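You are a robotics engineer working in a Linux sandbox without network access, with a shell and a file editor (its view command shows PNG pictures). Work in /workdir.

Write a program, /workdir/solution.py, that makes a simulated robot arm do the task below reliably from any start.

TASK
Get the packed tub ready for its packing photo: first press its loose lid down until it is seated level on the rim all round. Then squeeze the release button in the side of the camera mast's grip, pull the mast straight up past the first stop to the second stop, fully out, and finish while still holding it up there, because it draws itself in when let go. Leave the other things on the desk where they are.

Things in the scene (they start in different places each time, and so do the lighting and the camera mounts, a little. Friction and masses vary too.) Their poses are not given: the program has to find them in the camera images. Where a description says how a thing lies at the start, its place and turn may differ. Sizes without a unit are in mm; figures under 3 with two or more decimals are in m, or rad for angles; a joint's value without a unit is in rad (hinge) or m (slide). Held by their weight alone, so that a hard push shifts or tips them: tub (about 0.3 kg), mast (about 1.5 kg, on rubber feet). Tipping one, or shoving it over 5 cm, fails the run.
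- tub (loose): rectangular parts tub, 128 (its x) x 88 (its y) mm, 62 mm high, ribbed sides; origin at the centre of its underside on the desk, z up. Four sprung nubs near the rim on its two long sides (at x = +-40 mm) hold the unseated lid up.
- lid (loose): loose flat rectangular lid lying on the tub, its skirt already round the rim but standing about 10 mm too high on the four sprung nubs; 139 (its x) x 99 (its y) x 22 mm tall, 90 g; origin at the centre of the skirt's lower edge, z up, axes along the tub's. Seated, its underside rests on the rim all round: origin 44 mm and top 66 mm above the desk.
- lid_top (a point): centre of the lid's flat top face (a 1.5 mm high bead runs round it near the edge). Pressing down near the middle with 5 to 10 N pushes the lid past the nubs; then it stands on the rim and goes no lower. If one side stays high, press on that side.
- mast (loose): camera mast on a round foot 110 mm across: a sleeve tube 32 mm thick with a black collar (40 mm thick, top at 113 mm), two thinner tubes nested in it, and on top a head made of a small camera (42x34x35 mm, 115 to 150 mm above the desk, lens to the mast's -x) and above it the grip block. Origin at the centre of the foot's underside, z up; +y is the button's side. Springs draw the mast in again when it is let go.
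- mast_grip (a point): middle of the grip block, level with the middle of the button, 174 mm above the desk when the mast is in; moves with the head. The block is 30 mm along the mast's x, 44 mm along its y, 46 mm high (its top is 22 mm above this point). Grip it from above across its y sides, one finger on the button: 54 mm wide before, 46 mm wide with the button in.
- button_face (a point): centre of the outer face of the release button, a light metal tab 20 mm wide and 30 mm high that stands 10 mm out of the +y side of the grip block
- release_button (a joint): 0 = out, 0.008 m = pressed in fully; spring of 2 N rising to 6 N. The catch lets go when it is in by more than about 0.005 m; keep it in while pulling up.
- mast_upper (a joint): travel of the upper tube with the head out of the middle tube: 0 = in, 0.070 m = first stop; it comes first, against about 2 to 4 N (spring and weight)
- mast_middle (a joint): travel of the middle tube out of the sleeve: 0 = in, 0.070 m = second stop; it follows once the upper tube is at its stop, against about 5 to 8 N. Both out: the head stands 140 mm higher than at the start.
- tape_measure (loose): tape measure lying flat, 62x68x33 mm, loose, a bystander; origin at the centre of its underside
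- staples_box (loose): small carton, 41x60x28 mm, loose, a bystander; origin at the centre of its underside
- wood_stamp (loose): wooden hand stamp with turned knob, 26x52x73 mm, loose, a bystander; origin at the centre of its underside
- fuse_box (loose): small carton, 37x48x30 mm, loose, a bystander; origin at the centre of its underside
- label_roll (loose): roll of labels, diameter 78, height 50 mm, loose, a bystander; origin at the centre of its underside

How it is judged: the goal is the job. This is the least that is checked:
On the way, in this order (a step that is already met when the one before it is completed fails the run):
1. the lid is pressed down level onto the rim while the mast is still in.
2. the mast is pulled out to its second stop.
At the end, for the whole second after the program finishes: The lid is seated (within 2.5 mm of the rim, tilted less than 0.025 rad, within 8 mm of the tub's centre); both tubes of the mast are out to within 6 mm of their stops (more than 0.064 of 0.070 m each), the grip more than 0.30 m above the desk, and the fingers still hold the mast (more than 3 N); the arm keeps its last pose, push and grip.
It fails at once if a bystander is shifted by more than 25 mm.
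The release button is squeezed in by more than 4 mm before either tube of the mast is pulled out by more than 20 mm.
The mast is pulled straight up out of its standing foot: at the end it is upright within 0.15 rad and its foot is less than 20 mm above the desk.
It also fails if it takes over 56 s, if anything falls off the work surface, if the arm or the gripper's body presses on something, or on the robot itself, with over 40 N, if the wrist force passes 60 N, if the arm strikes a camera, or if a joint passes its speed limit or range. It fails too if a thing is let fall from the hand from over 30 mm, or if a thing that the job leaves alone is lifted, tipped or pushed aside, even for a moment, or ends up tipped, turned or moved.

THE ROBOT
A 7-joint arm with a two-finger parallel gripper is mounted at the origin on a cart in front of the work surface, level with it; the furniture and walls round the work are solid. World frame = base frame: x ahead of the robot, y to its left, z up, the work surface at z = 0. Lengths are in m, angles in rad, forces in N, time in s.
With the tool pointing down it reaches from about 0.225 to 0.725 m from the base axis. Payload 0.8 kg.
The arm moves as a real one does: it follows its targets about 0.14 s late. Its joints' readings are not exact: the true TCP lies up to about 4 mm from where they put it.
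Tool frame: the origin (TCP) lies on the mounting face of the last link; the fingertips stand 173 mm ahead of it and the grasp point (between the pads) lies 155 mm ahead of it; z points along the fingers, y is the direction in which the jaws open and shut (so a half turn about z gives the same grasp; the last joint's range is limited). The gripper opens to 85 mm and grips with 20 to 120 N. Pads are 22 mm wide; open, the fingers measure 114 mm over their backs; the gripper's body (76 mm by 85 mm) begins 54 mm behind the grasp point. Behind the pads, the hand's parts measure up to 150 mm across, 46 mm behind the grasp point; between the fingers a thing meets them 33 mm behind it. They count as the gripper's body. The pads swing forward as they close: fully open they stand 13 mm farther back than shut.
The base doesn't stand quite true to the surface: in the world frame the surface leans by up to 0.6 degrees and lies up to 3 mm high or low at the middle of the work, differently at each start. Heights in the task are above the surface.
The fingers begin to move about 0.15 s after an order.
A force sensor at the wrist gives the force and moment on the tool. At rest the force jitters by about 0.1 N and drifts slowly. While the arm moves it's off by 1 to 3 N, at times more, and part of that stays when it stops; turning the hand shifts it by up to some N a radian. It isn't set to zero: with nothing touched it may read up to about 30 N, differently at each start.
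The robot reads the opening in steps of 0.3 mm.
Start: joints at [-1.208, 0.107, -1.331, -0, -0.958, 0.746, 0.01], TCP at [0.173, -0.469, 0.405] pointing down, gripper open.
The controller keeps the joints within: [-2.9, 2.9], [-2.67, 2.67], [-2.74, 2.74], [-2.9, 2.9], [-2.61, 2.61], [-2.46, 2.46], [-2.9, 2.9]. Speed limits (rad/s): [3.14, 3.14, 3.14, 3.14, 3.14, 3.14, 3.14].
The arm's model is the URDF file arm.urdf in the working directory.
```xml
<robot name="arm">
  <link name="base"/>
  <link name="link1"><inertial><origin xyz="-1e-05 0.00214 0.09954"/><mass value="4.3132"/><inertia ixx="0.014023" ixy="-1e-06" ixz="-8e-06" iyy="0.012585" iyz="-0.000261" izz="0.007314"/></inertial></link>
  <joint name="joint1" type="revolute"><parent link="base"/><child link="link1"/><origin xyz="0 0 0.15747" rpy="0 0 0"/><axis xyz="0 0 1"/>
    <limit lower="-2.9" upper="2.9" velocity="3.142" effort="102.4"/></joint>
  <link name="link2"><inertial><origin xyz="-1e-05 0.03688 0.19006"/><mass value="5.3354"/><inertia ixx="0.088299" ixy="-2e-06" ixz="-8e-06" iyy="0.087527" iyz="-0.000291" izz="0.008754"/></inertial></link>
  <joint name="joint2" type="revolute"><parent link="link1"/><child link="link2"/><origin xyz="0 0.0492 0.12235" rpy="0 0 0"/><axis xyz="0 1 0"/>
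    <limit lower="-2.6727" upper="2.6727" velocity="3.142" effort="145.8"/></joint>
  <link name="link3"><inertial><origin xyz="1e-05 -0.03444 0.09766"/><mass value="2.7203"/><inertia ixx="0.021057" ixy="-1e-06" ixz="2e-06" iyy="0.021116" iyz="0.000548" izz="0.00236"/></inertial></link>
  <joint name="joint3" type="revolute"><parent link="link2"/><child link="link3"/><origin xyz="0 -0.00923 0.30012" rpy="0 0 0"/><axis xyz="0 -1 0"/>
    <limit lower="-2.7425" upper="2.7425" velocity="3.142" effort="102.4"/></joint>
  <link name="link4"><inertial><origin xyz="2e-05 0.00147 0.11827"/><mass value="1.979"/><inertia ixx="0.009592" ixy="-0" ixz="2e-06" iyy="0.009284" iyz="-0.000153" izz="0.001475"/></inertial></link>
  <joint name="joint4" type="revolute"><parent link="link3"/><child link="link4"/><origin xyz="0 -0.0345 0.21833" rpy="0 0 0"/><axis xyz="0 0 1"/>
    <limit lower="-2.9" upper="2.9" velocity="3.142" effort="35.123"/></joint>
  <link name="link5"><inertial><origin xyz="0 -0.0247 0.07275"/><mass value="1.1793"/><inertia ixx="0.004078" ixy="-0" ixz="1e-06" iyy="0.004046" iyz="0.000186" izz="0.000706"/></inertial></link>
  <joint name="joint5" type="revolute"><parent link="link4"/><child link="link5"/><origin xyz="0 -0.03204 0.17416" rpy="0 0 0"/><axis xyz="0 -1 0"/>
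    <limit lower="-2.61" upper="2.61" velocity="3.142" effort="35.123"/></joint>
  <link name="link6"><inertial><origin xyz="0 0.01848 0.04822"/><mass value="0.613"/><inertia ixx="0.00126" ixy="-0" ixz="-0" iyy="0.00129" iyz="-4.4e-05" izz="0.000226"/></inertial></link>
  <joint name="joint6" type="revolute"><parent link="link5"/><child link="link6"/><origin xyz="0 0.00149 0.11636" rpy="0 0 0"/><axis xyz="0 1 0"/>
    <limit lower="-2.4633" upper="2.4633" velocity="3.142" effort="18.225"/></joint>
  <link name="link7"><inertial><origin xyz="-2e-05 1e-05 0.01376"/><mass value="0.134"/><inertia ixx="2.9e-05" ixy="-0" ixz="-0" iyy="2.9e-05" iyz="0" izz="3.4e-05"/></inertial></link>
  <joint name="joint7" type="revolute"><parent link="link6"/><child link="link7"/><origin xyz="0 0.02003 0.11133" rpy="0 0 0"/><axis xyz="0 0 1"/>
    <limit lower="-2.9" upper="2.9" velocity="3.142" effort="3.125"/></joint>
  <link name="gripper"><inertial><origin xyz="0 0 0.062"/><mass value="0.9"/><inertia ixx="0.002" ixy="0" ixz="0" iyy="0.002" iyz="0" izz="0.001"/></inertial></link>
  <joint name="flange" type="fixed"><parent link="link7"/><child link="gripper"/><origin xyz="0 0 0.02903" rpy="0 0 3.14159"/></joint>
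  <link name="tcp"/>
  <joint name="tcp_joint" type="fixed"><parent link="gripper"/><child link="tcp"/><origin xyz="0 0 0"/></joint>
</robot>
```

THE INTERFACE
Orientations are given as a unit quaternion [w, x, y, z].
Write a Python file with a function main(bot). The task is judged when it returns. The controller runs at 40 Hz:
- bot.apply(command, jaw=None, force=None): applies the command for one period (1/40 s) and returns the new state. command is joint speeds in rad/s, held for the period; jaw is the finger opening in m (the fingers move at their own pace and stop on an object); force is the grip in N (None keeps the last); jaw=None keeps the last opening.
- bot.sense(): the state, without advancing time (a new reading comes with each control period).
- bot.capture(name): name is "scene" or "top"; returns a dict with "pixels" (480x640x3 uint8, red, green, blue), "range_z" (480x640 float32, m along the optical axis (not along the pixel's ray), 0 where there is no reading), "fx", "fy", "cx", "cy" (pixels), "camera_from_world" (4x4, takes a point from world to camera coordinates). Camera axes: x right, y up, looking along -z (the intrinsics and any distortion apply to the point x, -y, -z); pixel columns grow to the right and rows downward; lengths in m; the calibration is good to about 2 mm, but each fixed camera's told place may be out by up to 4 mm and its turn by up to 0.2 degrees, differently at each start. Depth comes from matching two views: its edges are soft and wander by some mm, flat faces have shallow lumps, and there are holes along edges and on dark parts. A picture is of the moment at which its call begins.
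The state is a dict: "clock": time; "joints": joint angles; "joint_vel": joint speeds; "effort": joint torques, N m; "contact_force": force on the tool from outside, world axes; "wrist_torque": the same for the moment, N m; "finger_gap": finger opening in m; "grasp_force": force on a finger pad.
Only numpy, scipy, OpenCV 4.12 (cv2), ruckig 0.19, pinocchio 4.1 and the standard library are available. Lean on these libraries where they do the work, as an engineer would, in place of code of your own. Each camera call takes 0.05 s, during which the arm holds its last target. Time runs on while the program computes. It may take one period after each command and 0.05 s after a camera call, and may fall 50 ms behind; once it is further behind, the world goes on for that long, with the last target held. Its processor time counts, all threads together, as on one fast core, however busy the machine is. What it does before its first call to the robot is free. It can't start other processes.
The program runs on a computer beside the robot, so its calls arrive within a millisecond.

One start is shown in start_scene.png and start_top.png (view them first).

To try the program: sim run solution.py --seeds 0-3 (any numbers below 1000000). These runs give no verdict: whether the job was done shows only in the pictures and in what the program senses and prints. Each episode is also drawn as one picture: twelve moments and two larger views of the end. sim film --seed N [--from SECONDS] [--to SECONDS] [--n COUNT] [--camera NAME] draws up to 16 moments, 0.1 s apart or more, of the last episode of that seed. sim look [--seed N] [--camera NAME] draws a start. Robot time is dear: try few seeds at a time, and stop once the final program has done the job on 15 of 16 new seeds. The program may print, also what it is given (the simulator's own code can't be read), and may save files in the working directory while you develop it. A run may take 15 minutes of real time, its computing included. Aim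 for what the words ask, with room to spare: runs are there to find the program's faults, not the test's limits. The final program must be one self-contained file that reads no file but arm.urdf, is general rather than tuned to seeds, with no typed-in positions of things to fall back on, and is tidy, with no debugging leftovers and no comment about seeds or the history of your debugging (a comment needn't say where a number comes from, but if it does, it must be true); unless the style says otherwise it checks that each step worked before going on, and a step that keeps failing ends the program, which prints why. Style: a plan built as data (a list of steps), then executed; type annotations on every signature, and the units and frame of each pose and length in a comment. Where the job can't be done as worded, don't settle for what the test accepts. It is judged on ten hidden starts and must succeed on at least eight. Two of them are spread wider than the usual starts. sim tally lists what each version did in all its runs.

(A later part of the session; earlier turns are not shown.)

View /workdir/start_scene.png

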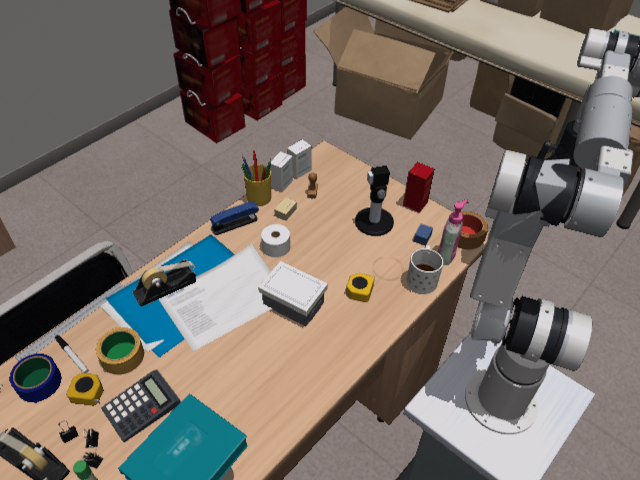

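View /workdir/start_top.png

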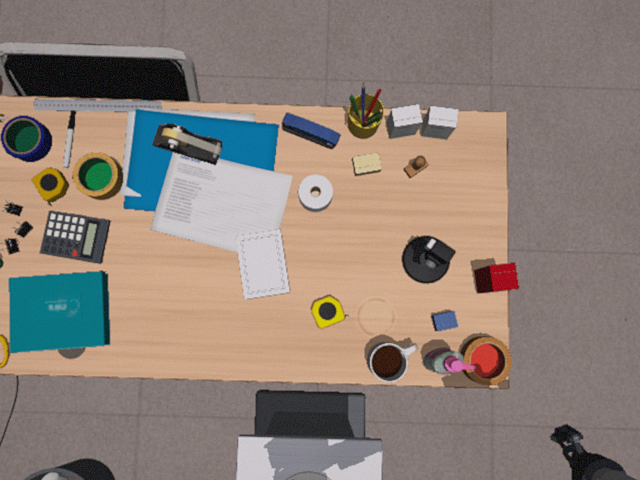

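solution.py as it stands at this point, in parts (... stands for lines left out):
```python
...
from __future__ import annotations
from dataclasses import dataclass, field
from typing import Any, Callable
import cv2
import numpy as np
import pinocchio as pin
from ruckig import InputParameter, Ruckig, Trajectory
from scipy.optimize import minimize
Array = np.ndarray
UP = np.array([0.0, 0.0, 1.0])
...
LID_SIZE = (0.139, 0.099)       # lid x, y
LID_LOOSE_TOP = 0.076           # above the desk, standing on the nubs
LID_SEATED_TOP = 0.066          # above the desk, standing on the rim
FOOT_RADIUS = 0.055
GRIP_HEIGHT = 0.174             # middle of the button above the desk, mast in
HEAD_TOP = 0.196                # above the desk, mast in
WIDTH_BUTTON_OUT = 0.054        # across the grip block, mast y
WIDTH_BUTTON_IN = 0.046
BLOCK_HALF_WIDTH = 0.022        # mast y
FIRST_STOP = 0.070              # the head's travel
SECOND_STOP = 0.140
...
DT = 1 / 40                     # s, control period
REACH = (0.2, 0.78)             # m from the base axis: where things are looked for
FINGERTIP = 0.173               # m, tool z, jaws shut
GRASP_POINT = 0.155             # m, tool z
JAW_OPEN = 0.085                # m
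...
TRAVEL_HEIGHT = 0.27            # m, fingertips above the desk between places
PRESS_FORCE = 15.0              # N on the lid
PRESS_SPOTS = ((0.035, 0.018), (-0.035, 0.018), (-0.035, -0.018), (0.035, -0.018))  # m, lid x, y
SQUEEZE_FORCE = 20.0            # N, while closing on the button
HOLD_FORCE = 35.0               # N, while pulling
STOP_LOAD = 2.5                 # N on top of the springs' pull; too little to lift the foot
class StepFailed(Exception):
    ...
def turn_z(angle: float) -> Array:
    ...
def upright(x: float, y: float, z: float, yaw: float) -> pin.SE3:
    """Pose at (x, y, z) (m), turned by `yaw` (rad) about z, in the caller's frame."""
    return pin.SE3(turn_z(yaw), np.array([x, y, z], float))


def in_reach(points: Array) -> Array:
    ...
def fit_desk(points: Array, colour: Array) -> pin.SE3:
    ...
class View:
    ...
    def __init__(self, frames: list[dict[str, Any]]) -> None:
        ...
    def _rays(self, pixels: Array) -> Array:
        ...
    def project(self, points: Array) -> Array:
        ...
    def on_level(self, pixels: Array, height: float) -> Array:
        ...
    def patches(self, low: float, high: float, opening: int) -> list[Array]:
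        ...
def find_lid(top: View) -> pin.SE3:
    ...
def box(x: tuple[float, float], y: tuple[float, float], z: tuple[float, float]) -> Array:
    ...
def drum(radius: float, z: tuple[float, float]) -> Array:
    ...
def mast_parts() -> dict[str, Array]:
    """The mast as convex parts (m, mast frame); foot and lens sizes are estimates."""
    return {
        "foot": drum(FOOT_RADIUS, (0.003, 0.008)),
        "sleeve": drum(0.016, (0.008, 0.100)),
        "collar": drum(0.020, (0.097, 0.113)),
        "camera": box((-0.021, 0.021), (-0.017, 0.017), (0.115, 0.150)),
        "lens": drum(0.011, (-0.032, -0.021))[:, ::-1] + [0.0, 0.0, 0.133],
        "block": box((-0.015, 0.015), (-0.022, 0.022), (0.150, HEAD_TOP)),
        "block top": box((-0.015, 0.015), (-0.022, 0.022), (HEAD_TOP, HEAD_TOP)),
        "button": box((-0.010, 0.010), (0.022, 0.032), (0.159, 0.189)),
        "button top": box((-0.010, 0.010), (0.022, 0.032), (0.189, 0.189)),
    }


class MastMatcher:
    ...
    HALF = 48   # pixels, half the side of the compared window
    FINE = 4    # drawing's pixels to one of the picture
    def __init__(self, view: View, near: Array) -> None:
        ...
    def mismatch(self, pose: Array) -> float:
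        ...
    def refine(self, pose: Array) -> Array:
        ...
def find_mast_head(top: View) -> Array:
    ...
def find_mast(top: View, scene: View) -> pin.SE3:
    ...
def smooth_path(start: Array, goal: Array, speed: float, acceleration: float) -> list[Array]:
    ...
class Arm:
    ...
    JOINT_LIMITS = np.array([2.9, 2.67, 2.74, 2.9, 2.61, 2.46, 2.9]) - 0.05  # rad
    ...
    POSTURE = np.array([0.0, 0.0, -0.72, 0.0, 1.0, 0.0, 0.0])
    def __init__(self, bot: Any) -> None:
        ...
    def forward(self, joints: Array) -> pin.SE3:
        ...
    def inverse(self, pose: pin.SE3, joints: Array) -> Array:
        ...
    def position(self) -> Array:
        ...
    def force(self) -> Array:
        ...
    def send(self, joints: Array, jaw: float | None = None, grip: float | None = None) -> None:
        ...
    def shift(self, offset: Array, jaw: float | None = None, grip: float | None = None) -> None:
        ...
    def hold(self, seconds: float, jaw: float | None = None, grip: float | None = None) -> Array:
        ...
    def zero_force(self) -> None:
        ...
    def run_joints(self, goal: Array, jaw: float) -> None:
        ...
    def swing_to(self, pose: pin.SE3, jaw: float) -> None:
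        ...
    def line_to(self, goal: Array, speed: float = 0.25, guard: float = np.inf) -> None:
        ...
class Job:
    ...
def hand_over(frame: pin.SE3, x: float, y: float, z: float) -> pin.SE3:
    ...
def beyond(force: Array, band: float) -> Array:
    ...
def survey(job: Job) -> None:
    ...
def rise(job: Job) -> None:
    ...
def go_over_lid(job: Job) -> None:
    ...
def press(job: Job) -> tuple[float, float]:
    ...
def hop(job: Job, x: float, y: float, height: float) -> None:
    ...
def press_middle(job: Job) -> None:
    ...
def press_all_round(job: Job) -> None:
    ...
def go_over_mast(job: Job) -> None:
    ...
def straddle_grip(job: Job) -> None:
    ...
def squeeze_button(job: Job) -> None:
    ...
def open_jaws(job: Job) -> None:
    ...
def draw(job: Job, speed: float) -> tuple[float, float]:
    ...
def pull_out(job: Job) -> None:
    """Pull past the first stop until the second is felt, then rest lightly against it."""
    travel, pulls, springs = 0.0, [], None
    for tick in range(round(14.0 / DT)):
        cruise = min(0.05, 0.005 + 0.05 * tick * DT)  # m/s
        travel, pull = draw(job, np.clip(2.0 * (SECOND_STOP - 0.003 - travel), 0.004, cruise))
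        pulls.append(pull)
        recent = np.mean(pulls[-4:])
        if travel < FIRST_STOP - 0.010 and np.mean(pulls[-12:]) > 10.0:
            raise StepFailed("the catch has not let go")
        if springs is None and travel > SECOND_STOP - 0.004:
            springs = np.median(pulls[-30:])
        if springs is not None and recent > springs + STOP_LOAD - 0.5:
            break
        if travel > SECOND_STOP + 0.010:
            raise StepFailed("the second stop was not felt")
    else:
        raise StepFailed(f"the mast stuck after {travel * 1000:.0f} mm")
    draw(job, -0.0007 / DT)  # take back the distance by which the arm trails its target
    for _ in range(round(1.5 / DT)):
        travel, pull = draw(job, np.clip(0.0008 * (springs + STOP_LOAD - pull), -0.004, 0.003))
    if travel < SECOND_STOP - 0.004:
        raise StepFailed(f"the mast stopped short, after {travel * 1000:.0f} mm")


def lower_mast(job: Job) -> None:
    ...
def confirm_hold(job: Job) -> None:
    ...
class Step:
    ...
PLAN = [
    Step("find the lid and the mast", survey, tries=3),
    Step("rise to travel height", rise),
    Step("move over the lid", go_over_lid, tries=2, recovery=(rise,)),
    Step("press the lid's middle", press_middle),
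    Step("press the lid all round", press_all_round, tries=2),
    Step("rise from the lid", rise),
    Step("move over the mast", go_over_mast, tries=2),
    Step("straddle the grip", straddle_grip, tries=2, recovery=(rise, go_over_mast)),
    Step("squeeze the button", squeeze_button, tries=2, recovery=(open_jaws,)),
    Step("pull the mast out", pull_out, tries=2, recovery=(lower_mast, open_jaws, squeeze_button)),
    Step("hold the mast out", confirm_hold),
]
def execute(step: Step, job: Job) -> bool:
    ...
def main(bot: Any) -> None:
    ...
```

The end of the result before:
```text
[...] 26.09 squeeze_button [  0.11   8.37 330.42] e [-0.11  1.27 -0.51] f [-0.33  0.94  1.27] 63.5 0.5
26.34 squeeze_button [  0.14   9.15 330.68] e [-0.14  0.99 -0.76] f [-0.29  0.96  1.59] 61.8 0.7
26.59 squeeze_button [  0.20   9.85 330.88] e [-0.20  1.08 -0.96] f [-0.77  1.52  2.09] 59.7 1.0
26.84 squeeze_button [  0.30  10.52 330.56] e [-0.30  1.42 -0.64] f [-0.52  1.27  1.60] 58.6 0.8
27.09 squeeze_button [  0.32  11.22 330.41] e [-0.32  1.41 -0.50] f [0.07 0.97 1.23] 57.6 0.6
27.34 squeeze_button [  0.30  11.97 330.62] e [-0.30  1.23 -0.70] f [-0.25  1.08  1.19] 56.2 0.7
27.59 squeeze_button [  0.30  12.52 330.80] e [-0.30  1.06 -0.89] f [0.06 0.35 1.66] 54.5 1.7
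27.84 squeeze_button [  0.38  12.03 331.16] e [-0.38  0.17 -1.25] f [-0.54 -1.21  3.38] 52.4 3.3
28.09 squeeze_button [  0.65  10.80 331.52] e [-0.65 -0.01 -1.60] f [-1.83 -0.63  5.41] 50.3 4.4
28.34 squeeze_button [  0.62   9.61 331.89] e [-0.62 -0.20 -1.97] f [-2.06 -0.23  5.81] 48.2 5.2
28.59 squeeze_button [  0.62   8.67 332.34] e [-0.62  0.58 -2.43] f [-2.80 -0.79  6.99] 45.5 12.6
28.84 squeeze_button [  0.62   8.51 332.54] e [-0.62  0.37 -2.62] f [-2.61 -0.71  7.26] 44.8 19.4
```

```bash
cd /workdir; sed -n '1,62p;170,520p' solution.py; awk 'length>102{print FILENAME": "FNR": "length}' solution.py
```

```text
"""Seat the tub's lid, then pull the camera mast fully out and hold it there.

Units are m, rad, N and s. Frames:
  world  the robot's base frame
  desk   the world frame moved and tilted onto the desk top as one camera sees it
  lid    centre of the lid's top face, x along its length, z up
  mast   centre of the foot's underside, +y on the button's side, z up
  tool   the TCP, z along the fingers, y along the jaws' travel
"""
from __future__ import annotations

from dataclasses import dataclass, field
from typing import Any, Callable

import cv2
import numpy as np
import pinocchio as pin
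from ruckig import InputParameter, Ruckig, Trajectory
from scipy.optimize import minimize

Array = np.ndarray
UP = np.array([0.0, 0.0, 1.0])

# The things (m).
LID_SIZE = (0.139, 0.099)       # lid x, y
LID_LOOSE_TOP = 0.076           # above the desk, standing on the nubs
LID_SEATED_TOP = 0.066          # above the desk, standing on the rim
FOOT_RADIUS = 0.055
GRIP_HEIGHT = 0.174             # middle of the button above the desk, mast in
HEAD_TOP = 0.196                # above the desk, mast in
WIDTH_BUTTON_OUT = 0.054        # across the grip block, mast y
WIDTH_BUTTON_IN = 0.046
BLOCK_HALF_WIDTH = 0.022        # mast y
FIRST_STOP = 0.070              # the head's travel
SECOND_STOP = 0.140

# The robot.
DT = 1 / 40                     # s, control period
REACH = (0.2, 0.78)             # m from the base axis: where things are looked for
FINGERTIP = 0.173               # m, tool z, jaws shut
GRASP_POINT = 0.155             # m, tool z
JAW_OPEN = 0.085                # m

# The job.
TRAVEL_HEIGHT = 0.27            # m, fingertips above the desk between places
PRESS_FORCE = 15.0              # N on the lid
PRESS_SPOTS = ((0.035, 0.018), (-0.035, 0.018), (-0.035, -0.018), (0.035, -0.018))  # m, lid x, y
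SQUEEZE_FORCE = 20.0            # N, while closing on the button
HOLD_FORCE = 35.0               # N, while pulling
STOP_LOAD = 2.5                 # N on top of the springs' pull; too little to lift the foot


class StepFailed(Exception):
    """A step did not have the effect it should have."""


# ---------------------------------------------------------------- perception

def turn_z(angle: float) -> Array:
    """Rotation matrix for `angle` (rad) about z."""
    return pin.rpy.rpyToMatrix(0.0, 0.0, angle)

        "lens": drum(0.011, (-0.032, -0.021))[:, ::-1] + [0.0, 0.0, 0.133],
        "block": box((-0.015, 0.015), (-0.022, 0.022), (0.150, HEAD_TOP)),
        "block top": box((-0.015, 0.015), (-0.022, 0.022), (HEAD_TOP, HEAD_TOP)),
        "button": box((-0.010, 0.010), (0.022, 0.032), (0.159, 0.189)),
        "button top": box((-0.010, 0.010), (0.022, 0.032), (0.189, 0.189)),
    }


class MastMatcher:
    """Compares a drawing of the mast with one view, whatever the lighting."""

    HALF = 48   # pixels, half the side of the compared window
    FINE = 4    # drawing's pixels to one of the picture

    def __init__(self, view: View, near: Array) -> None:
        """`near` is the mast's rough x, y (m, desk frame)."""
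        self.view, self.parts = view, mast_parts()
        middle = np.round(view.project(np.r_[near, HEAD_TOP / 2]))
        self.corner = middle - self.HALF
        side = 2 * self.HALF + 1
        window = cv2.getRectSubPix(view.colour, (side, side), tuple(middle))
        self.side, self.target = side, np.sqrt(window).reshape(-1, 3)

    def mismatch(self, pose: Array) -> float:
        """Share of the colour variance left unexplained by pose x, y (m, desk), yaw (rad)."""
        frame = upright(pose[0], pose[1], 0.0, pose[2])
        eye = frame.actInv(self.view.camera.translation)
        camera = ["camera", "lens"][::1 if eye[0] < -0.021 else -1]
        grip = [["block", "block top"], ["button", "button top"]][::1 if eye[1] > 0.022 else -1]
        order = ["foot", "sleeve", "collar", *camera, *grip[0], *grip[1]]
        canvas = np.zeros((self.side * self.FINE,) * 2, np.uint8)
        for label, name in enumerate(order, start=1):
            pixels = self.view.project(self.parts[name] @ frame.rotation.T + frame.translation)
            fine = (pixels - self.corner + 0.5) * self.FINE - 0.5
            hull = cv2.convexHull(np.round(fine * 16).astype(np.int32))
            cv2.fillConvexPoly(canvas, hull, label, shift=4)
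        cover = np.array([
            cv2.resize(cv2.compare(canvas, label, cv2.CMP_EQ), (self.side, self.side),
                       interpolation=cv2.INTER_AREA).ravel()
            for label in range(len(order) + 1)], float) / 255
        # Each part, and the background, takes the colour that suits it best.
        colours = np.linalg.solve(cover @ cover.T + 1e-3 * np.eye(len(cover)), cover @ self.target)
        return float(np.mean((cover.T @ colours - self.target) ** 2) / self.target.var(axis=0).mean())

    def refine(self, pose: Array) -> Array:
        """Best pose near `pose`: x, y (m, desk frame), yaw (rad)."""
        steps = np.array([0.004, 0.004, 0.15])
        fit = minimize(lambda u: self.mismatch(pose + u * steps), np.zeros(3), method="Nelder-Mead",
                       options={"initial_simplex": np.vstack([np.zeros(3), np.eye(3)]),
                                "xatol": 0.05, "maxfev": 90})
        return pose + fit.x * steps


def find_mast_head(top: View) -> Array:
    """Rough x, y (m, desk frame) of the head: a patch at its height above a dark round foot."""
    brightness = top.colour.max(axis=2)
    desk = np.median(brightness[in_reach(top.points) & (np.abs(top.points[..., 2]) < 0.005)])
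    best_share, best = 0.5, None
    for pixels in top.patches(HEAD_TOP - 0.025, HEAD_TOP + 0.025, opening=5):
        centre = top.on_level(pixels, HEAD_TOP).mean(axis=0)
        ring = top.project(drum(0.75 * FOOT_RADIUS, (0.01, 0.01)) + np.r_[centre, 0.0])
        columns, rows = np.clip(np.round(ring), 0, np.array(brightness.shape[::-1]) - 1).astype(int).T
        share = np.mean(brightness[rows, columns] < 0.6 * desk)
        if share > best_share:
            best_share, best = share, centre
    if best is None:
        raise StepFailed("no mast in the top view")
    return best


def find_mast(top: View, scene: View) -> pin.SE3:
    """Mast frame in the world. The top view gives the pose; the side view refines the turn."""
    near = find_mast_head(top)
    matcher = MastMatcher(top, near)
    pose = matcher.refine(np.r_[near, 0.0])
    turns = [np.r_[pose[:2], yaw] for yaw in np.linspace(-np.pi, np.pi, 36, endpoint=False)]
    pose = matcher.refine(min(turns, key=matcher.mismatch))
    difference = MastMatcher(scene, near).refine(pose)[2] - pose[2]
    if abs(difference) < 0.2:  # rad; beyond this the side view is taken to be obstructed
        pose[2] += difference / 3
    return top.desk * upright(pose[0], pose[1], 0.0, pose[2])


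# -------------------------------------------------------------------- motion

def smooth_path(start: Array, goal: Array, speed: float, acceleration: float) -> list[Array]:
    """Jerk-limited rest-to-rest path, one point a period, in the units of the arguments."""
    size = len(start)
    request, path = InputParameter(size), Trajectory(size)
    request.current_position, request.target_position = list(start), list(goal)
    request.max_velocity = [speed] * size
    request.max_acceleration = [acceleration] * size
    request.max_jerk = [6 * acceleration] * size
    Ruckig(size).calculate(request, path)
    times = DT * np.arange(1, np.ceil(path.duration / DT) + 1)
    return [np.array(path.at_time(min(t, path.duration))[0]) for t in times]


class Arm:
    """The arm, commanded by tool poses in the world frame."""

    JOINT_LIMITS = np.array([2.9, 2.67, 2.74, 2.9, 2.61, 2.46, 2.9]) - 0.05  # rad
    # The spare freedom is settled by bending joint 5 in proportion to the elbow.
    POSTURE = np.array([0.0, 0.0, -0.72, 0.0, 1.0, 0.0, 0.0])

    def __init__(self, bot: Any) -> None:
        self.bot = bot
        self.model = pin.buildModelFromUrdf("arm.urdf")
        self.data = self.model.createData()
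        self.tcp = self.model.getFrameId("tcp")
        self.state = bot.sense()
        self.joints = np.array(self.state["joints"])  # rad, as commanded
        self.target = self.forward(self.joints)       # tool in the world, as commanded
        self.force_zero = np.zeros(3)                 # N, world axes

    def forward(self, joints: Array) -> pin.SE3:
        """Tool pose in the world for `joints` (rad)."""
        pin.framesForwardKinematics(self.model, self.data, joints)
        return self.data.oMf[self.tcp].copy()

    def inverse(self, pose: pin.SE3, joints: Array) -> Array:
        """Joints (rad) near `joints` that put the tool at `pose` (world)."""
        for _ in range(100):
            error = np.r_[pin.log6(self.forward(joints).actInv(pose)).vector, -self.POSTURE @ joints]
            if np.abs(error).max() < 1e-6:
                if np.all(np.abs(joints) < self.JOINT_LIMITS):
                    return joints
                break
            jacobian = pin.computeFrameJacobian(self.model, self.data, joints, self.tcp)
            step = np.linalg.lstsq(np.vstack([jacobian, self.POSTURE]), error, rcond=1e-4)[0]
            joints = joints + step * min(1.0, 0.3 / np.abs(step).max())
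        raise StepFailed(f"the arm cannot reach {np.round(pose.translation, 3)}")

    @property
    def position(self) -> Array:
        """TCP as the joint readings put it (m, world)."""
        return self.forward(np.array(self.state["joints"])).translation

    @property
    def force(self) -> Array:
        """Force on the tool since the last zeroing (N, world axes)."""
        return np.array(self.state["contact_force"]) - self.force_zero

    def send(self, joints: Array, jaw: float | None = None, grip: float | None = None) -> None:
        """One period towards `joints` (rad), with jaw opening (m) and grip (N) if given."""
        self.state = self.bot.apply((joints - self.joints) / DT, jaw=jaw, force=grip)
        self.joints = joints

    def shift(self, offset: Array, jaw: float | None = None, grip: float | None = None) -> None:
        """One period in which the tool's target moves by `offset` (m, world)."""
        self.target = pin.SE3(self.target.rotation, self.target.translation + offset)
        self.send(self.inverse(self.target, self.joints), jaw, grip)

    def hold(self, seconds: float, jaw: float | None = None, grip: float | None = None) -> Array:
        """Stand still; returns the mean force (N, world axes)."""
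        forces = []
        for _ in range(round(seconds / DT)):
            self.send(self.joints, jaw, grip)
            forces.append(self.force)
        return np.mean(forces, axis=0)

    def zero_force(self) -> None:
        """Come to rest and take the present reading as no force."""
        self.hold(0.2)
        self.force_zero = self.force_zero + self.hold(0.2)

    def run_joints(self, goal: Array, jaw: float) -> None:
        """Move the joints to `goal` (rad) with the jaws going to `jaw` (m)."""
        for joints in smooth_path(self.joints, goal, 1.2, 2.5):
            self.send(joints, jaw)

    def swing_to(self, pose: pin.SE3, jaw: float) -> None:
        """Joint-space move to `pose` (world), or its half turn if that is nearer; `jaw` in m."""
        guess = self.joints.copy()
        guess[0] = np.arctan2(pose.translation[1], pose.translation[0])
        guess[6] = 0.0
        if self.forward(guess).rotation[:, 0] @ pose.rotation[:, 0] < 0:
            pose = pose * upright(0.0, 0.0, 0.0, np.pi)
        goal = self.inverse(pose, guess)
        self.run_joints(goal, jaw)
        # Commands are speeds, so their sum can be offset from the joints: measure it at rest.
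        self.hold(0.5)
        self.joints = np.array(self.state["joints"])
        self.run_joints(goal, jaw)
        self.target = pose

    def line_to(self, goal: Array, speed: float = 0.25, guard: float = np.inf) -> None:
        """Straight move of the TCP to `goal` (m, world); fails if resisted by `guard` (N)."""
        start, before = self.target.translation.copy(), self.force
        length = np.linalg.norm(goal - start)
        direction = (goal - start) / max(length, 1e-9)
        for (done,) in smooth_path(np.zeros(1), np.array([length]), speed, 1.0):
            self.shift(start + direction * done - self.target.translation)
            if (before - self.force) @ direction > guard:
                raise StepFailed("the hand met something on its way")


# --------------------------------------------------------------------- steps

@dataclass
class Job:
    """What the steps share."""

    arm: Arm
    lid: pin.SE3 = field(default_factory=pin.SE3.Identity)   # in the world, as seen loose
    mast: pin.SE3 = field(default_factory=pin.SE3.Identity)  # in the world
    lid_touch: float = 0.0   # m, lid z: where the loose lid was first felt
    lid_level: float = 0.0   # m, lid z: where it stopped sinking
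    held_at: Array = field(default_factory=lambda: np.zeros(3))  # m, world: TCP with the mast in


def hand_over(frame: pin.SE3, x: float, y: float, z: float) -> pin.SE3:
    """Tool pose in the world: TCP at (x, y, z) (m) of `frame`, fingers down, jaws along its y."""
    return frame * pin.SE3(np.diag([1.0, -1.0, -1.0]), np.array([x, y, z]))


def beyond(force: Array, band: float) -> Array:
    """The part of `force` (N) that exceeds +-`band` (N)."""
    return force - np.clip(force, -band, band)


def survey(job: Job) -> None:
    """Find the lid and the mast."""
    top, scene = (View([job.arm.bot.capture(name) for _ in range(4)]) for name in ("top", "scene"))
    job.lid, job.mast = find_lid(top), find_mast(top, scene)


def rise(job: Job) -> None:
    """Lift the hand straight up to travel height."""
    x, y, _ = job.arm.target.translation
    job.arm.line_to(np.array([x, y, TRAVEL_HEIGHT + FINGERTIP]))


def go_over_lid(job: Job) -> None:
    """Bring the shut fingers to just above the middle of the lid."""
    job.arm.swing_to(hand_over(job.lid, 0, 0, TRAVEL_HEIGHT - LID_LOOSE_TOP + FINGERTIP), jaw=0.0)
    job.arm.line_to(job.lid.act((0.020 + FINGERTIP) * UP), guard=12.0)


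def press(job: Job) -> tuple[float, float]:
    """Press down from where the hand is; fingertip heights at touch and at rest (m, lid z)."""
    arm, up = job.arm, job.lid.rotation[:, 2]
    arm.zero_force()
    heights, pushes = [], []
    for _ in range(round(6.0 / DT)):
        height, push = job.lid.actInv(arm.position)[2] - FINGERTIP, arm.force @ up
        heights.append(height)
        pushes.append(push)
        if min(pushes[-5:]) > PRESS_FORCE - 3.0:
            felt = np.convolve(pushes, np.ones(3) / 3, mode="same") > 2.0  # N
            return heights[np.argmax(felt)], height
        if height < -0.030:
            raise StepFailed("the fingers did not meet the lid")
        arm.shift(-up * DT * np.clip(0.001 * (PRESS_FORCE - push), -0.015, 0.015))
    raise StepFailed("the push on the lid did not settle")


def hop(job: Job, x: float, y: float, height: float) -> None:
    """Lift the fingertips to `height` and move them to x, y (m, lid frame)."""
    here = job.lid.actInv(job.arm.target.translation)
    for spot in (here[:2], (x, y)):
        job.arm.line_to(job.lid.act(np.r_[spot, height + FINGERTIP]))


def press_middle(job: Job) -> None:
    """Push the lid past the nubs; `press` checks that it was met and ended on something firm."""
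    job.lid_touch, job.lid_level = press(job)


def press_all_round(job: Job) -> None:
    """Press near each nub, and check that the lid lies low, level and solid on the rim."""
    heights = []
    for x, y in PRESS_SPOTS:
        hop(job, x, y, job.lid_level + 0.006)
        heights.append(press(job))
    touches, rests = np.array(heights).T
    plane = np.linalg.lstsq(np.c_[PRESS_SPOTS, np.ones(len(rests))], rests, rcond=None)[0]
    job.lid_level = plane[2]
    sunk, tilt, give = job.lid_touch - plane[2], np.hypot(*plane[:2]), np.max(touches - rests)
    found = f"sunk {sunk * 1000:.1f} mm, tilt {tilt:.3f} rad, give {give * 1000:.1f} mm"
    if sunk < 0.006 or tilt > 0.02 or give > 0.002:
        raise StepFailed(f"the lid is not seated: {found}")
    print(f"lid seated: {found}")


def go_over_mast(job: Job) -> None:
    """Open the hand above the mast."""
    middle = WIDTH_BUTTON_OUT / 2 - BLOCK_HALF_WIDTH  # m, mast y
    job.arm.swing_to(hand_over(job.mast, 0, middle, TRAVEL_HEIGHT + FINGERTIP), jaw=JAW_OPEN)
    if job.arm.state["finger_gap"] < JAW_OPEN - 0.004:
        raise StepFailed("the jaws did not open")


def straddle_grip(job: Job) -> None:
    """Lower the open fingers until their pads are level with the button."""
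    x, y, _ = job.mast.actInv(job.arm.target.translation)
    # The seated lid, as felt, tells how far the camera has the desk's height wrong.
    desk = job.lid_level + LID_LOOSE_TOP - LID_SEATED_TOP  # m, mast z
    goal = job.mast.act(np.array([x, y, desk + GRIP_HEIGHT + GRASP_POINT]))
    job.arm.line_to(goal, speed=0.08, guard=8.0)
    job.arm.hold(0.3)
    miss = np.linalg.norm(job.arm.position - goal)
    if miss > 0.006:
        raise StepFailed(f"the hand is {miss * 1000:.0f} mm from the grip")


def squeeze_button(job: Job) -> None:
    """Close slowly, giving way sideways so that the mast is not pushed over."""
    arm, across = job.arm, job.mast.rotation[:, 1]
    arm.zero_force()
    jaw = JAW_OPEN
    for _ in range(round(9.0 / DT)):
        side = beyond(arm.force @ across, 0.4)
        pace = 0.030 if jaw > WIDTH_BUTTON_OUT + 0.016 else 0.011       # m/s
        closing = DT * pace * np.clip(1.0 - abs(side) / 1.5, 0.2, 1.0)  # m
        jaw -= closing
        # As the button sinks, the middle of the grip moves away from it by half as much.
        follow = closing / 2 if WIDTH_BUTTON_IN < jaw < WIDTH_BUTTON_OUT else 0.0
        arm.shift(across * (DT * np.clip(0.004 * side, -0.01, 0.01) - follow), jaw, SQUEEZE_FORCE)
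        if jaw < WIDTH_BUTTON_IN - 0.005:
            break
    arm.hold(0.5, jaw=WIDTH_BUTTON_IN - 0.015, grip=HOLD_FORCE)
    gap, grip = arm.state["finger_gap"], arm.state["grasp_force"]
    if not -0.005 < gap - WIDTH_BUTTON_IN < 0.001 or grip < SQUEEZE_FORCE / 2:
        raise StepFailed(f"the button is not in: gap {gap * 1000:.1f} mm, grip {grip:.0f} N")
    job.held_at = arm.position


def open_jaws(job: Job) -> None:
    """Let go of the grip."""
    job.arm.hold(0.8, jaw=JAW_OPEN)


def draw(job: Job, speed: float) -> tuple[float, float]:
    """One period along the mast at `speed` (m/s), yielding sideways; travel (m) and pull (N)."""
    arm, axes = job.arm, job.mast.rotation
    sideways = np.clip(0.001 * beyond((arm.force @ axes)[:2], 0.7), -0.002, 0.002)  # m/s, mast x, y
    arm.shift(axes @ np.r_[sideways, speed] * DT)
    return (arm.position - job.held_at) @ axes[:, 2], -arm.force @ axes[:, 2]


def pull_out(job: Job) -> None:
    """Pull past the first stop until the second is felt, then rest lightly against it."""
    travel, pulls, springs = 0.0, [], None
    for tick in range(round(14.0 / DT)):
        cruise = min(0.05, 0.005 + 0.05 * tick * DT)  # m/s
        travel, pull = draw(job, np.clip(2.0 * (SECOND_STOP - 0.003 - travel), 0.004, cruise))
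        pulls.append(pull)
        recent = np.mean(pulls[-4:])
        if travel < FIRST_STOP - 0.010 and np.mean(pulls[-12:]) > 10.0:
            raise StepFailed("the catch has not let go")
```

```bash
cd /workdir; python3 - <<'E'
s=open('solution.py').read()
def rep(a,b):
    global s
    assert s.count(a)==1,a
    s=s.replace(a,b)
rep('''    for _ in range(round(9.0 / DT)):
        side = beyond(arm.force @ across, 0.4)''','''    while jaw > WIDTH_BUTTON_IN - 0.005:
        side = beyond(arm.force @ across, 0.4)                          # N, mast y''')
rep('''        if jaw < WIDTH_BUTTON_IN - 0.005:
            break
''','')
rep('''        camera = ["camera", "lens"]''','''        # Parts are painted from far to near, which for a camera above is mostly bottom to top.
        camera = ["camera", "lens"]''')
rep('''def turn_z(angle: float) -> Array:
    """Rotation matrix for `angle` (rad) about z."""
    return pin.rpy.rpyToMatrix(0.0, 0.0, angle)


''','')
rep('turn_z(yaw)','pin.rpy.rpyToMatrix(0.0, 0.0, yaw)')
rep('foot and lens sizes are estimates','the foot\'s and collar\'s depth and the lens are estimates')
rep('''    """The mast as convex parts (m, mast frame); the foot's and collar's depth and the lens are estimates."""''','''    """The mast as convex parts (m, mast frame); sizes the task does not give are estimates."""''')
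rep('''        steps = np.array([0.004, 0.004, 0.15])''','''        steps = np.array([0.004, 0.004, 0.15])  # m, m, rad''')
rep('''    travel, pulls, springs = 0.0, [], None''','''    travel, pulls, springs = 0.0, [], None  # m along mast z; N; N just short of the stop''')
rep('''    heights, pushes = [], []''','''    heights, pushes = [], []  # m, lid z; N''')
rep('''    sunk, tilt, give =''','''    # How far the middle went down (m), the slope (rad), and the most any spot still yielded (m).
    sunk, tilt, give =''')
rep('''    draw(job, -0.0007 / DT)  # take back the distance by which the arm trails its target''','''    draw(job, -0.0007 / DT)  # take back the 0.7 mm or so by which the arm trails its target''')
rep("; too little to lift the foot","; well under the mast's weight")
open('solution.py','w').write(s)
E
sim run solution.py --seeds 100-107 | grep -v drawn
```

```text
seed 100: ran (37.75 s, 0.65 s of it while the program computed)
  peaks (forces smoothed over 0.04 s; joint_speed as a share of its limit): {'wrist_N': 14.24, 'joint_speed': 0.38}
  printed:
    lid seated: sunk 9.3 mm, tilt 0.001 rad, give 0.5 mm
    mast held out: travel 140.7 mm, pull 11.1 N, grip 37 N
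    done
seed 101: ran (35.67 s, 0.72 s of it while the program computed)
  peaks (forces smoothed over 0.04 s; joint_speed as a share of its limit): {'wrist_N': 14.49, 'joint_speed': 0.38}
  printed:
    lid seated: sunk 9.4 mm, tilt 0.004 rad, give 0.4 mm
    mast held out: travel 140.7 mm, pull 10.0 N, grip 37 N
    done
seed 102: ran (37.38 s, 0.71 s of it while the program computed)
  peaks (forces smoothed over 0.04 s; joint_speed as a share of its limit): {'wrist_N': 14.59, 'joint_speed': 0.38}
  printed:
    lid seated: sunk 9.3 mm, tilt 0.003 rad, give 0.4 mm
    mast held out: travel 140.7 mm, pull 11.2 N, grip 37 N
    done
seed 103: ran (37.56 s, 0.63 s of it while the program computed)
  peaks (forces smoothed over 0.04 s; joint_speed as a share of its limit): {'wrist_N': 14.51, 'joint_speed': 0.38}
  printed:
    lid seated: sunk 9.2 mm, tilt 0.004 rad, give 0.3 mm
    mast held out: travel 140.6 mm, pull 8.5 N, grip 37 N
    done
seed 104: ran (35.71 s, 0.56 s of it while the program computed)
  peaks (forces smoothed over 0.04 s; joint_speed as a share of its limit): {'wrist_N': 15.1, 'joint_speed': 0.38}
  printed:
    lid seated: sunk 9.4 mm, tilt 0.003 rad, give 0.3 mm
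    mast held out: travel 140.7 mm, pull 8.3 N, grip 38 N
    done
seed 105: ran (37.6 s, 0.72 s of it while the program computed)
  peaks (forces smoothed over 0.04 s; joint_speed as a share of its limit): {'wrist_N': 14.52, 'joint_speed': 0.38}
  printed:
    lid seated: sunk 9.3 mm, tilt 0.003 rad, give 0.5 mm
    mast held out: travel 140.7 mm, pull 8.4 N, grip 38 N
    done
seed 106: ran (38.17 s, 0.62 s of it while the program computed)
  peaks (forces smoothed over 0.04 s; joint_speed as a share of its limit): {'wrist_N': 13.8, 'joint_speed': 0.38}
  printed:
    lid seated: sunk 9.4 mm, tilt 0.001 rad, give 0.5 mm
    mast held out: travel 140.8 mm, pull 12.3 N, grip 37 N
    done
seed 107: ran (36.09 s, 0.62 s of it while the program computed)
  peaks (forces smoothed over 0.04 s; joint_speed as a share of its limit): {'wrist_N': 15.04, 'joint_speed': 0.38}
  printed:
    lid seated: sunk 9.4 mm, tilt 0.002 rad, give 0.4 mm
    mast held out: travel 140.6 mm, pull 8.6 N, grip 37 N
    done
8 run
```

```bash
cd /workdir; sim run solution.py --seeds 108-115 | grep -v drawn; sim tally solution.py
python3 - <<'E'
import cv2,glob,numpy as np
ims=[cv2.imread(glob.glob(f'pics/film_*_{s}.png')[0])[675:,600:][0:400,100:560] for s in range(100,116)]
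cv2.imwrite('a.png',np.vstack([np.hstack(ims[i:i+4]) for i in range(0,16,4)]))
E
ls pics | tail -20
```

View /workdir/a.png

```text
seed 108: ran (36.59 s, 0.89 s of it while the program computed)
  peaks (forces smoothed over 0.04 s; joint_speed as a share of its limit): {'wrist_N': 15.39, 'joint_speed': 0.38}
  printed:
    lid seated: sunk 9.4 mm, tilt 0.003 rad, give 0.4 mm
    mast held out: travel 140.7 mm, pull 8.6 N, grip 38 N
    done
seed 109: ran (36.79 s, 0.79 s of it while the program computed)
  peaks (forces smoothed over 0.04 s; joint_speed as a share of its limit): {'wrist_N': 15.49, 'joint_speed': 0.38}
  printed:
    lid seated: sunk 9.3 mm, tilt 0.004 rad, give 0.6 mm
    mast held out: travel 140.7 mm, pull 9.1 N, grip 37 N
    done
seed 110: ran (38.19 s, 0.74 s of it while the program computed)
  peaks (forces smoothed over 0.04 s; joint_speed as a share of its limit): {'wrist_N': 14.41, 'joint_speed': 0.38}
  printed:
    lid seated: sunk 9.3 mm, tilt 0.001 rad, give 0.5 mm
    mast held out: travel 140.8 mm, pull 11.1 N, grip 37 N
    done
seed 111: ran (36.83 s, 0.7 s of it while the program computed)
  peaks (forces smoothed over 0.04 s; joint_speed as a share of its limit): {'wrist_N': 14.37, 'joint_speed': 0.38}
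  printed:
    lid seated: sunk 9.3 mm, tilt 0.001 rad, give 0.3 mm
    mast held out: travel 140.6 mm, pull 8.6 N, grip 38 N
    done
seed 112: ran (36.81 s, 0.73 s of it while the program computed)
  peaks (forces smoothed over 0.04 s; joint_speed as a share of its limit): {'wrist_N': 15.02, 'joint_speed': 0.38}
  printed:
    lid seated: sunk 9.4 mm, tilt 0.004 rad, give 0.4 mm
    mast held out: travel 140.6 mm, pull 8.9 N, grip 38 N
    done
seed 113: ran (35.23 s, 0.55 s of it while the program computed)
  peaks (forces smoothed over 0.04 s; joint_speed as a share of its limit): {'wrist_N': 14.87, 'joint_speed': 0.38}
  printed:
    lid seated: sunk 9.3 mm, tilt 0.002 rad, give 0.5 mm
    mast held out: travel 140.8 mm, pull 9.8 N, grip 38 N
    done
seed 114: ran (36.89 s, 0.67 s of it while the program computed)
  peaks (forces smoothed over 0.04 s; joint_speed as a share of its limit): {'wrist_N': 15.77, 'joint_speed': 0.38}
  printed:
    lid seated: sunk 9.3 mm, tilt 0.001 rad, give 0.3 mm
    mast held out: travel 140.8 mm, pull 11.9 N, grip 37 N
    done
seed 115: ran (37.52 s, 0.82 s of it while the program computed)
  peaks (forces smoothed over 0.04 s; joint_speed as a share of its limit): {'wrist_N': 14.53, 'joint_speed': 0.38}
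  printed:
    lid seated: sunk 9.4 mm, tilt 0.005 rad, give 0.4 mm
    mast held out: travel 140.7 mm, pull 11.5 N, grip 38 N
    done
8 run
version 1, cap.py: 4 runs, on seeds 0-3; peak wrist force 1 N, highest fall 0 mm, largest shift of a thing to be left alone 0 mm
version 2, cap.py: 8 runs, on seeds 4-11; peak wrist force 1 N, highest fall 0 mm, largest shift of a thing to be left alone 0 mm
version 3, e.py: 1 runs, on seeds 0; peak wrist force 15 N, highest fall 0 mm, largest shift of a thing to be left alone 0 mm
version 4, dev.py: 4 runs, on seeds 6-9; peak wrist force 16 N, highest fall 0 mm, largest shift of a thing to be left alone 0 mm
version 5, dev.py: 3 runs, on seeds 11-13; peak wrist force 15 N, highest fall 0 mm, largest shift of a thing to be left alone 0 mm
version 6, dev.py: 2 runs, on seeds 11-12; peak wrist force 15 N, highest fall 0 mm, largest shift of a thing to be left alone 0 mm
version 7, solution.py as it stands: 16 runs, on seeds 100-115; peak wrist force 16 N, highest fall 0 mm, largest shift of a thing to be left alone 0 mm
film_20_12.png
film_20_13.png
film_22_11.png
film_22_12.png
film_30_100.png
film_30_101.png
film_30_102.png
film_30_103.png
film_30_104.png
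film_30_105.png
film_30_106.png
film_30_107.png
film_38_108.png
film_38_109.png
film_38_110.png
film_38_111.png
film_38_112.png
film_38_113.png
film_38_114.png
film_38_115.png
```

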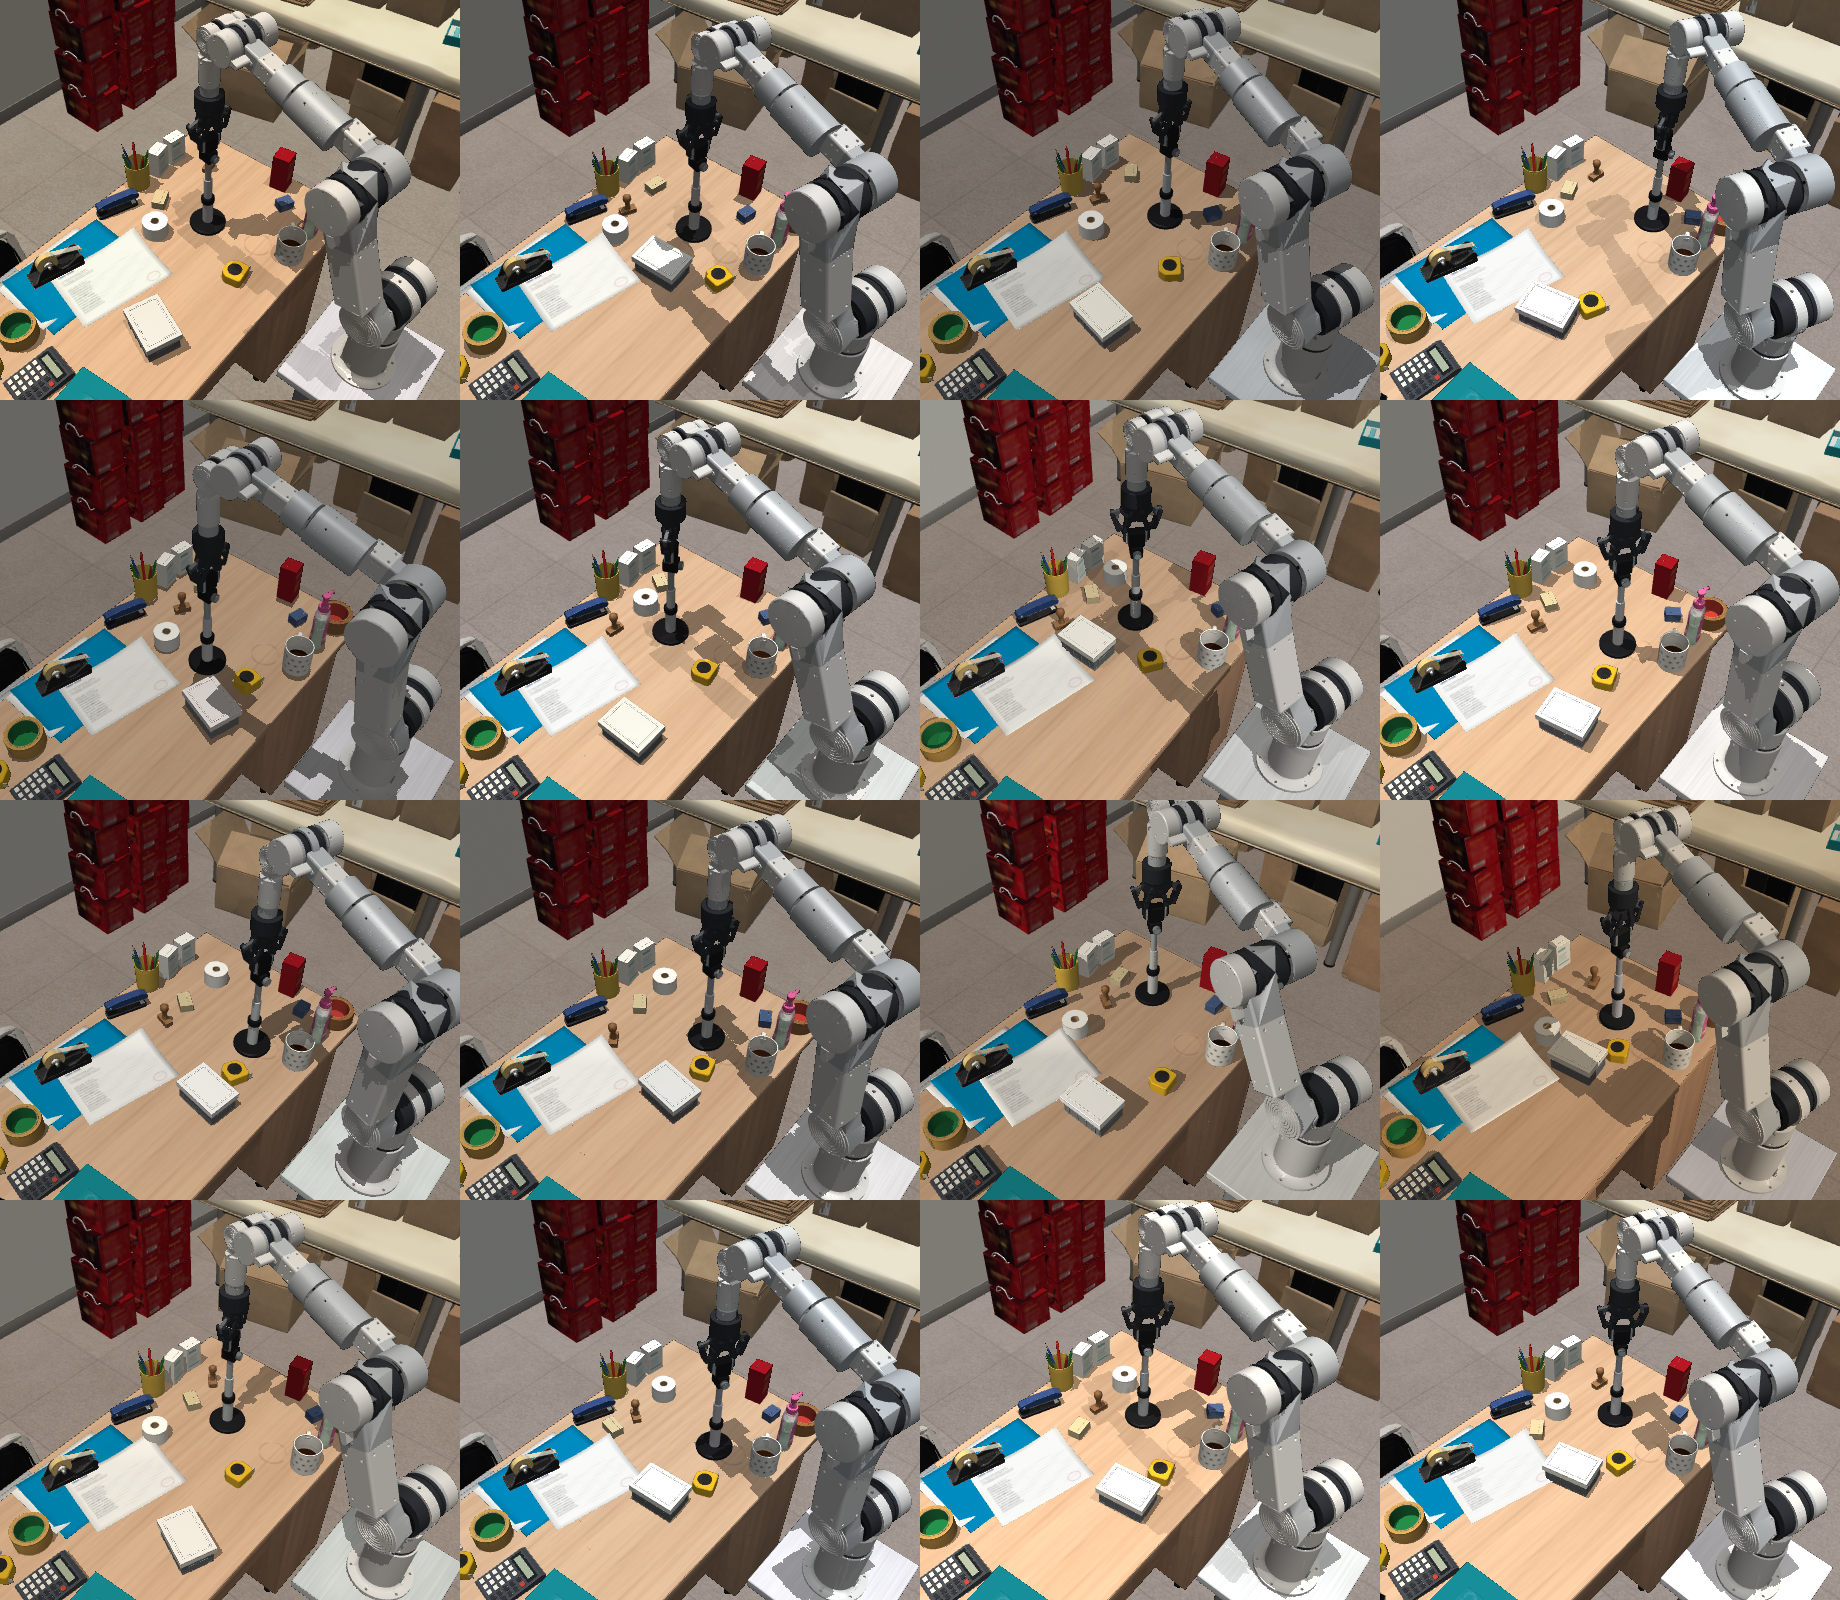

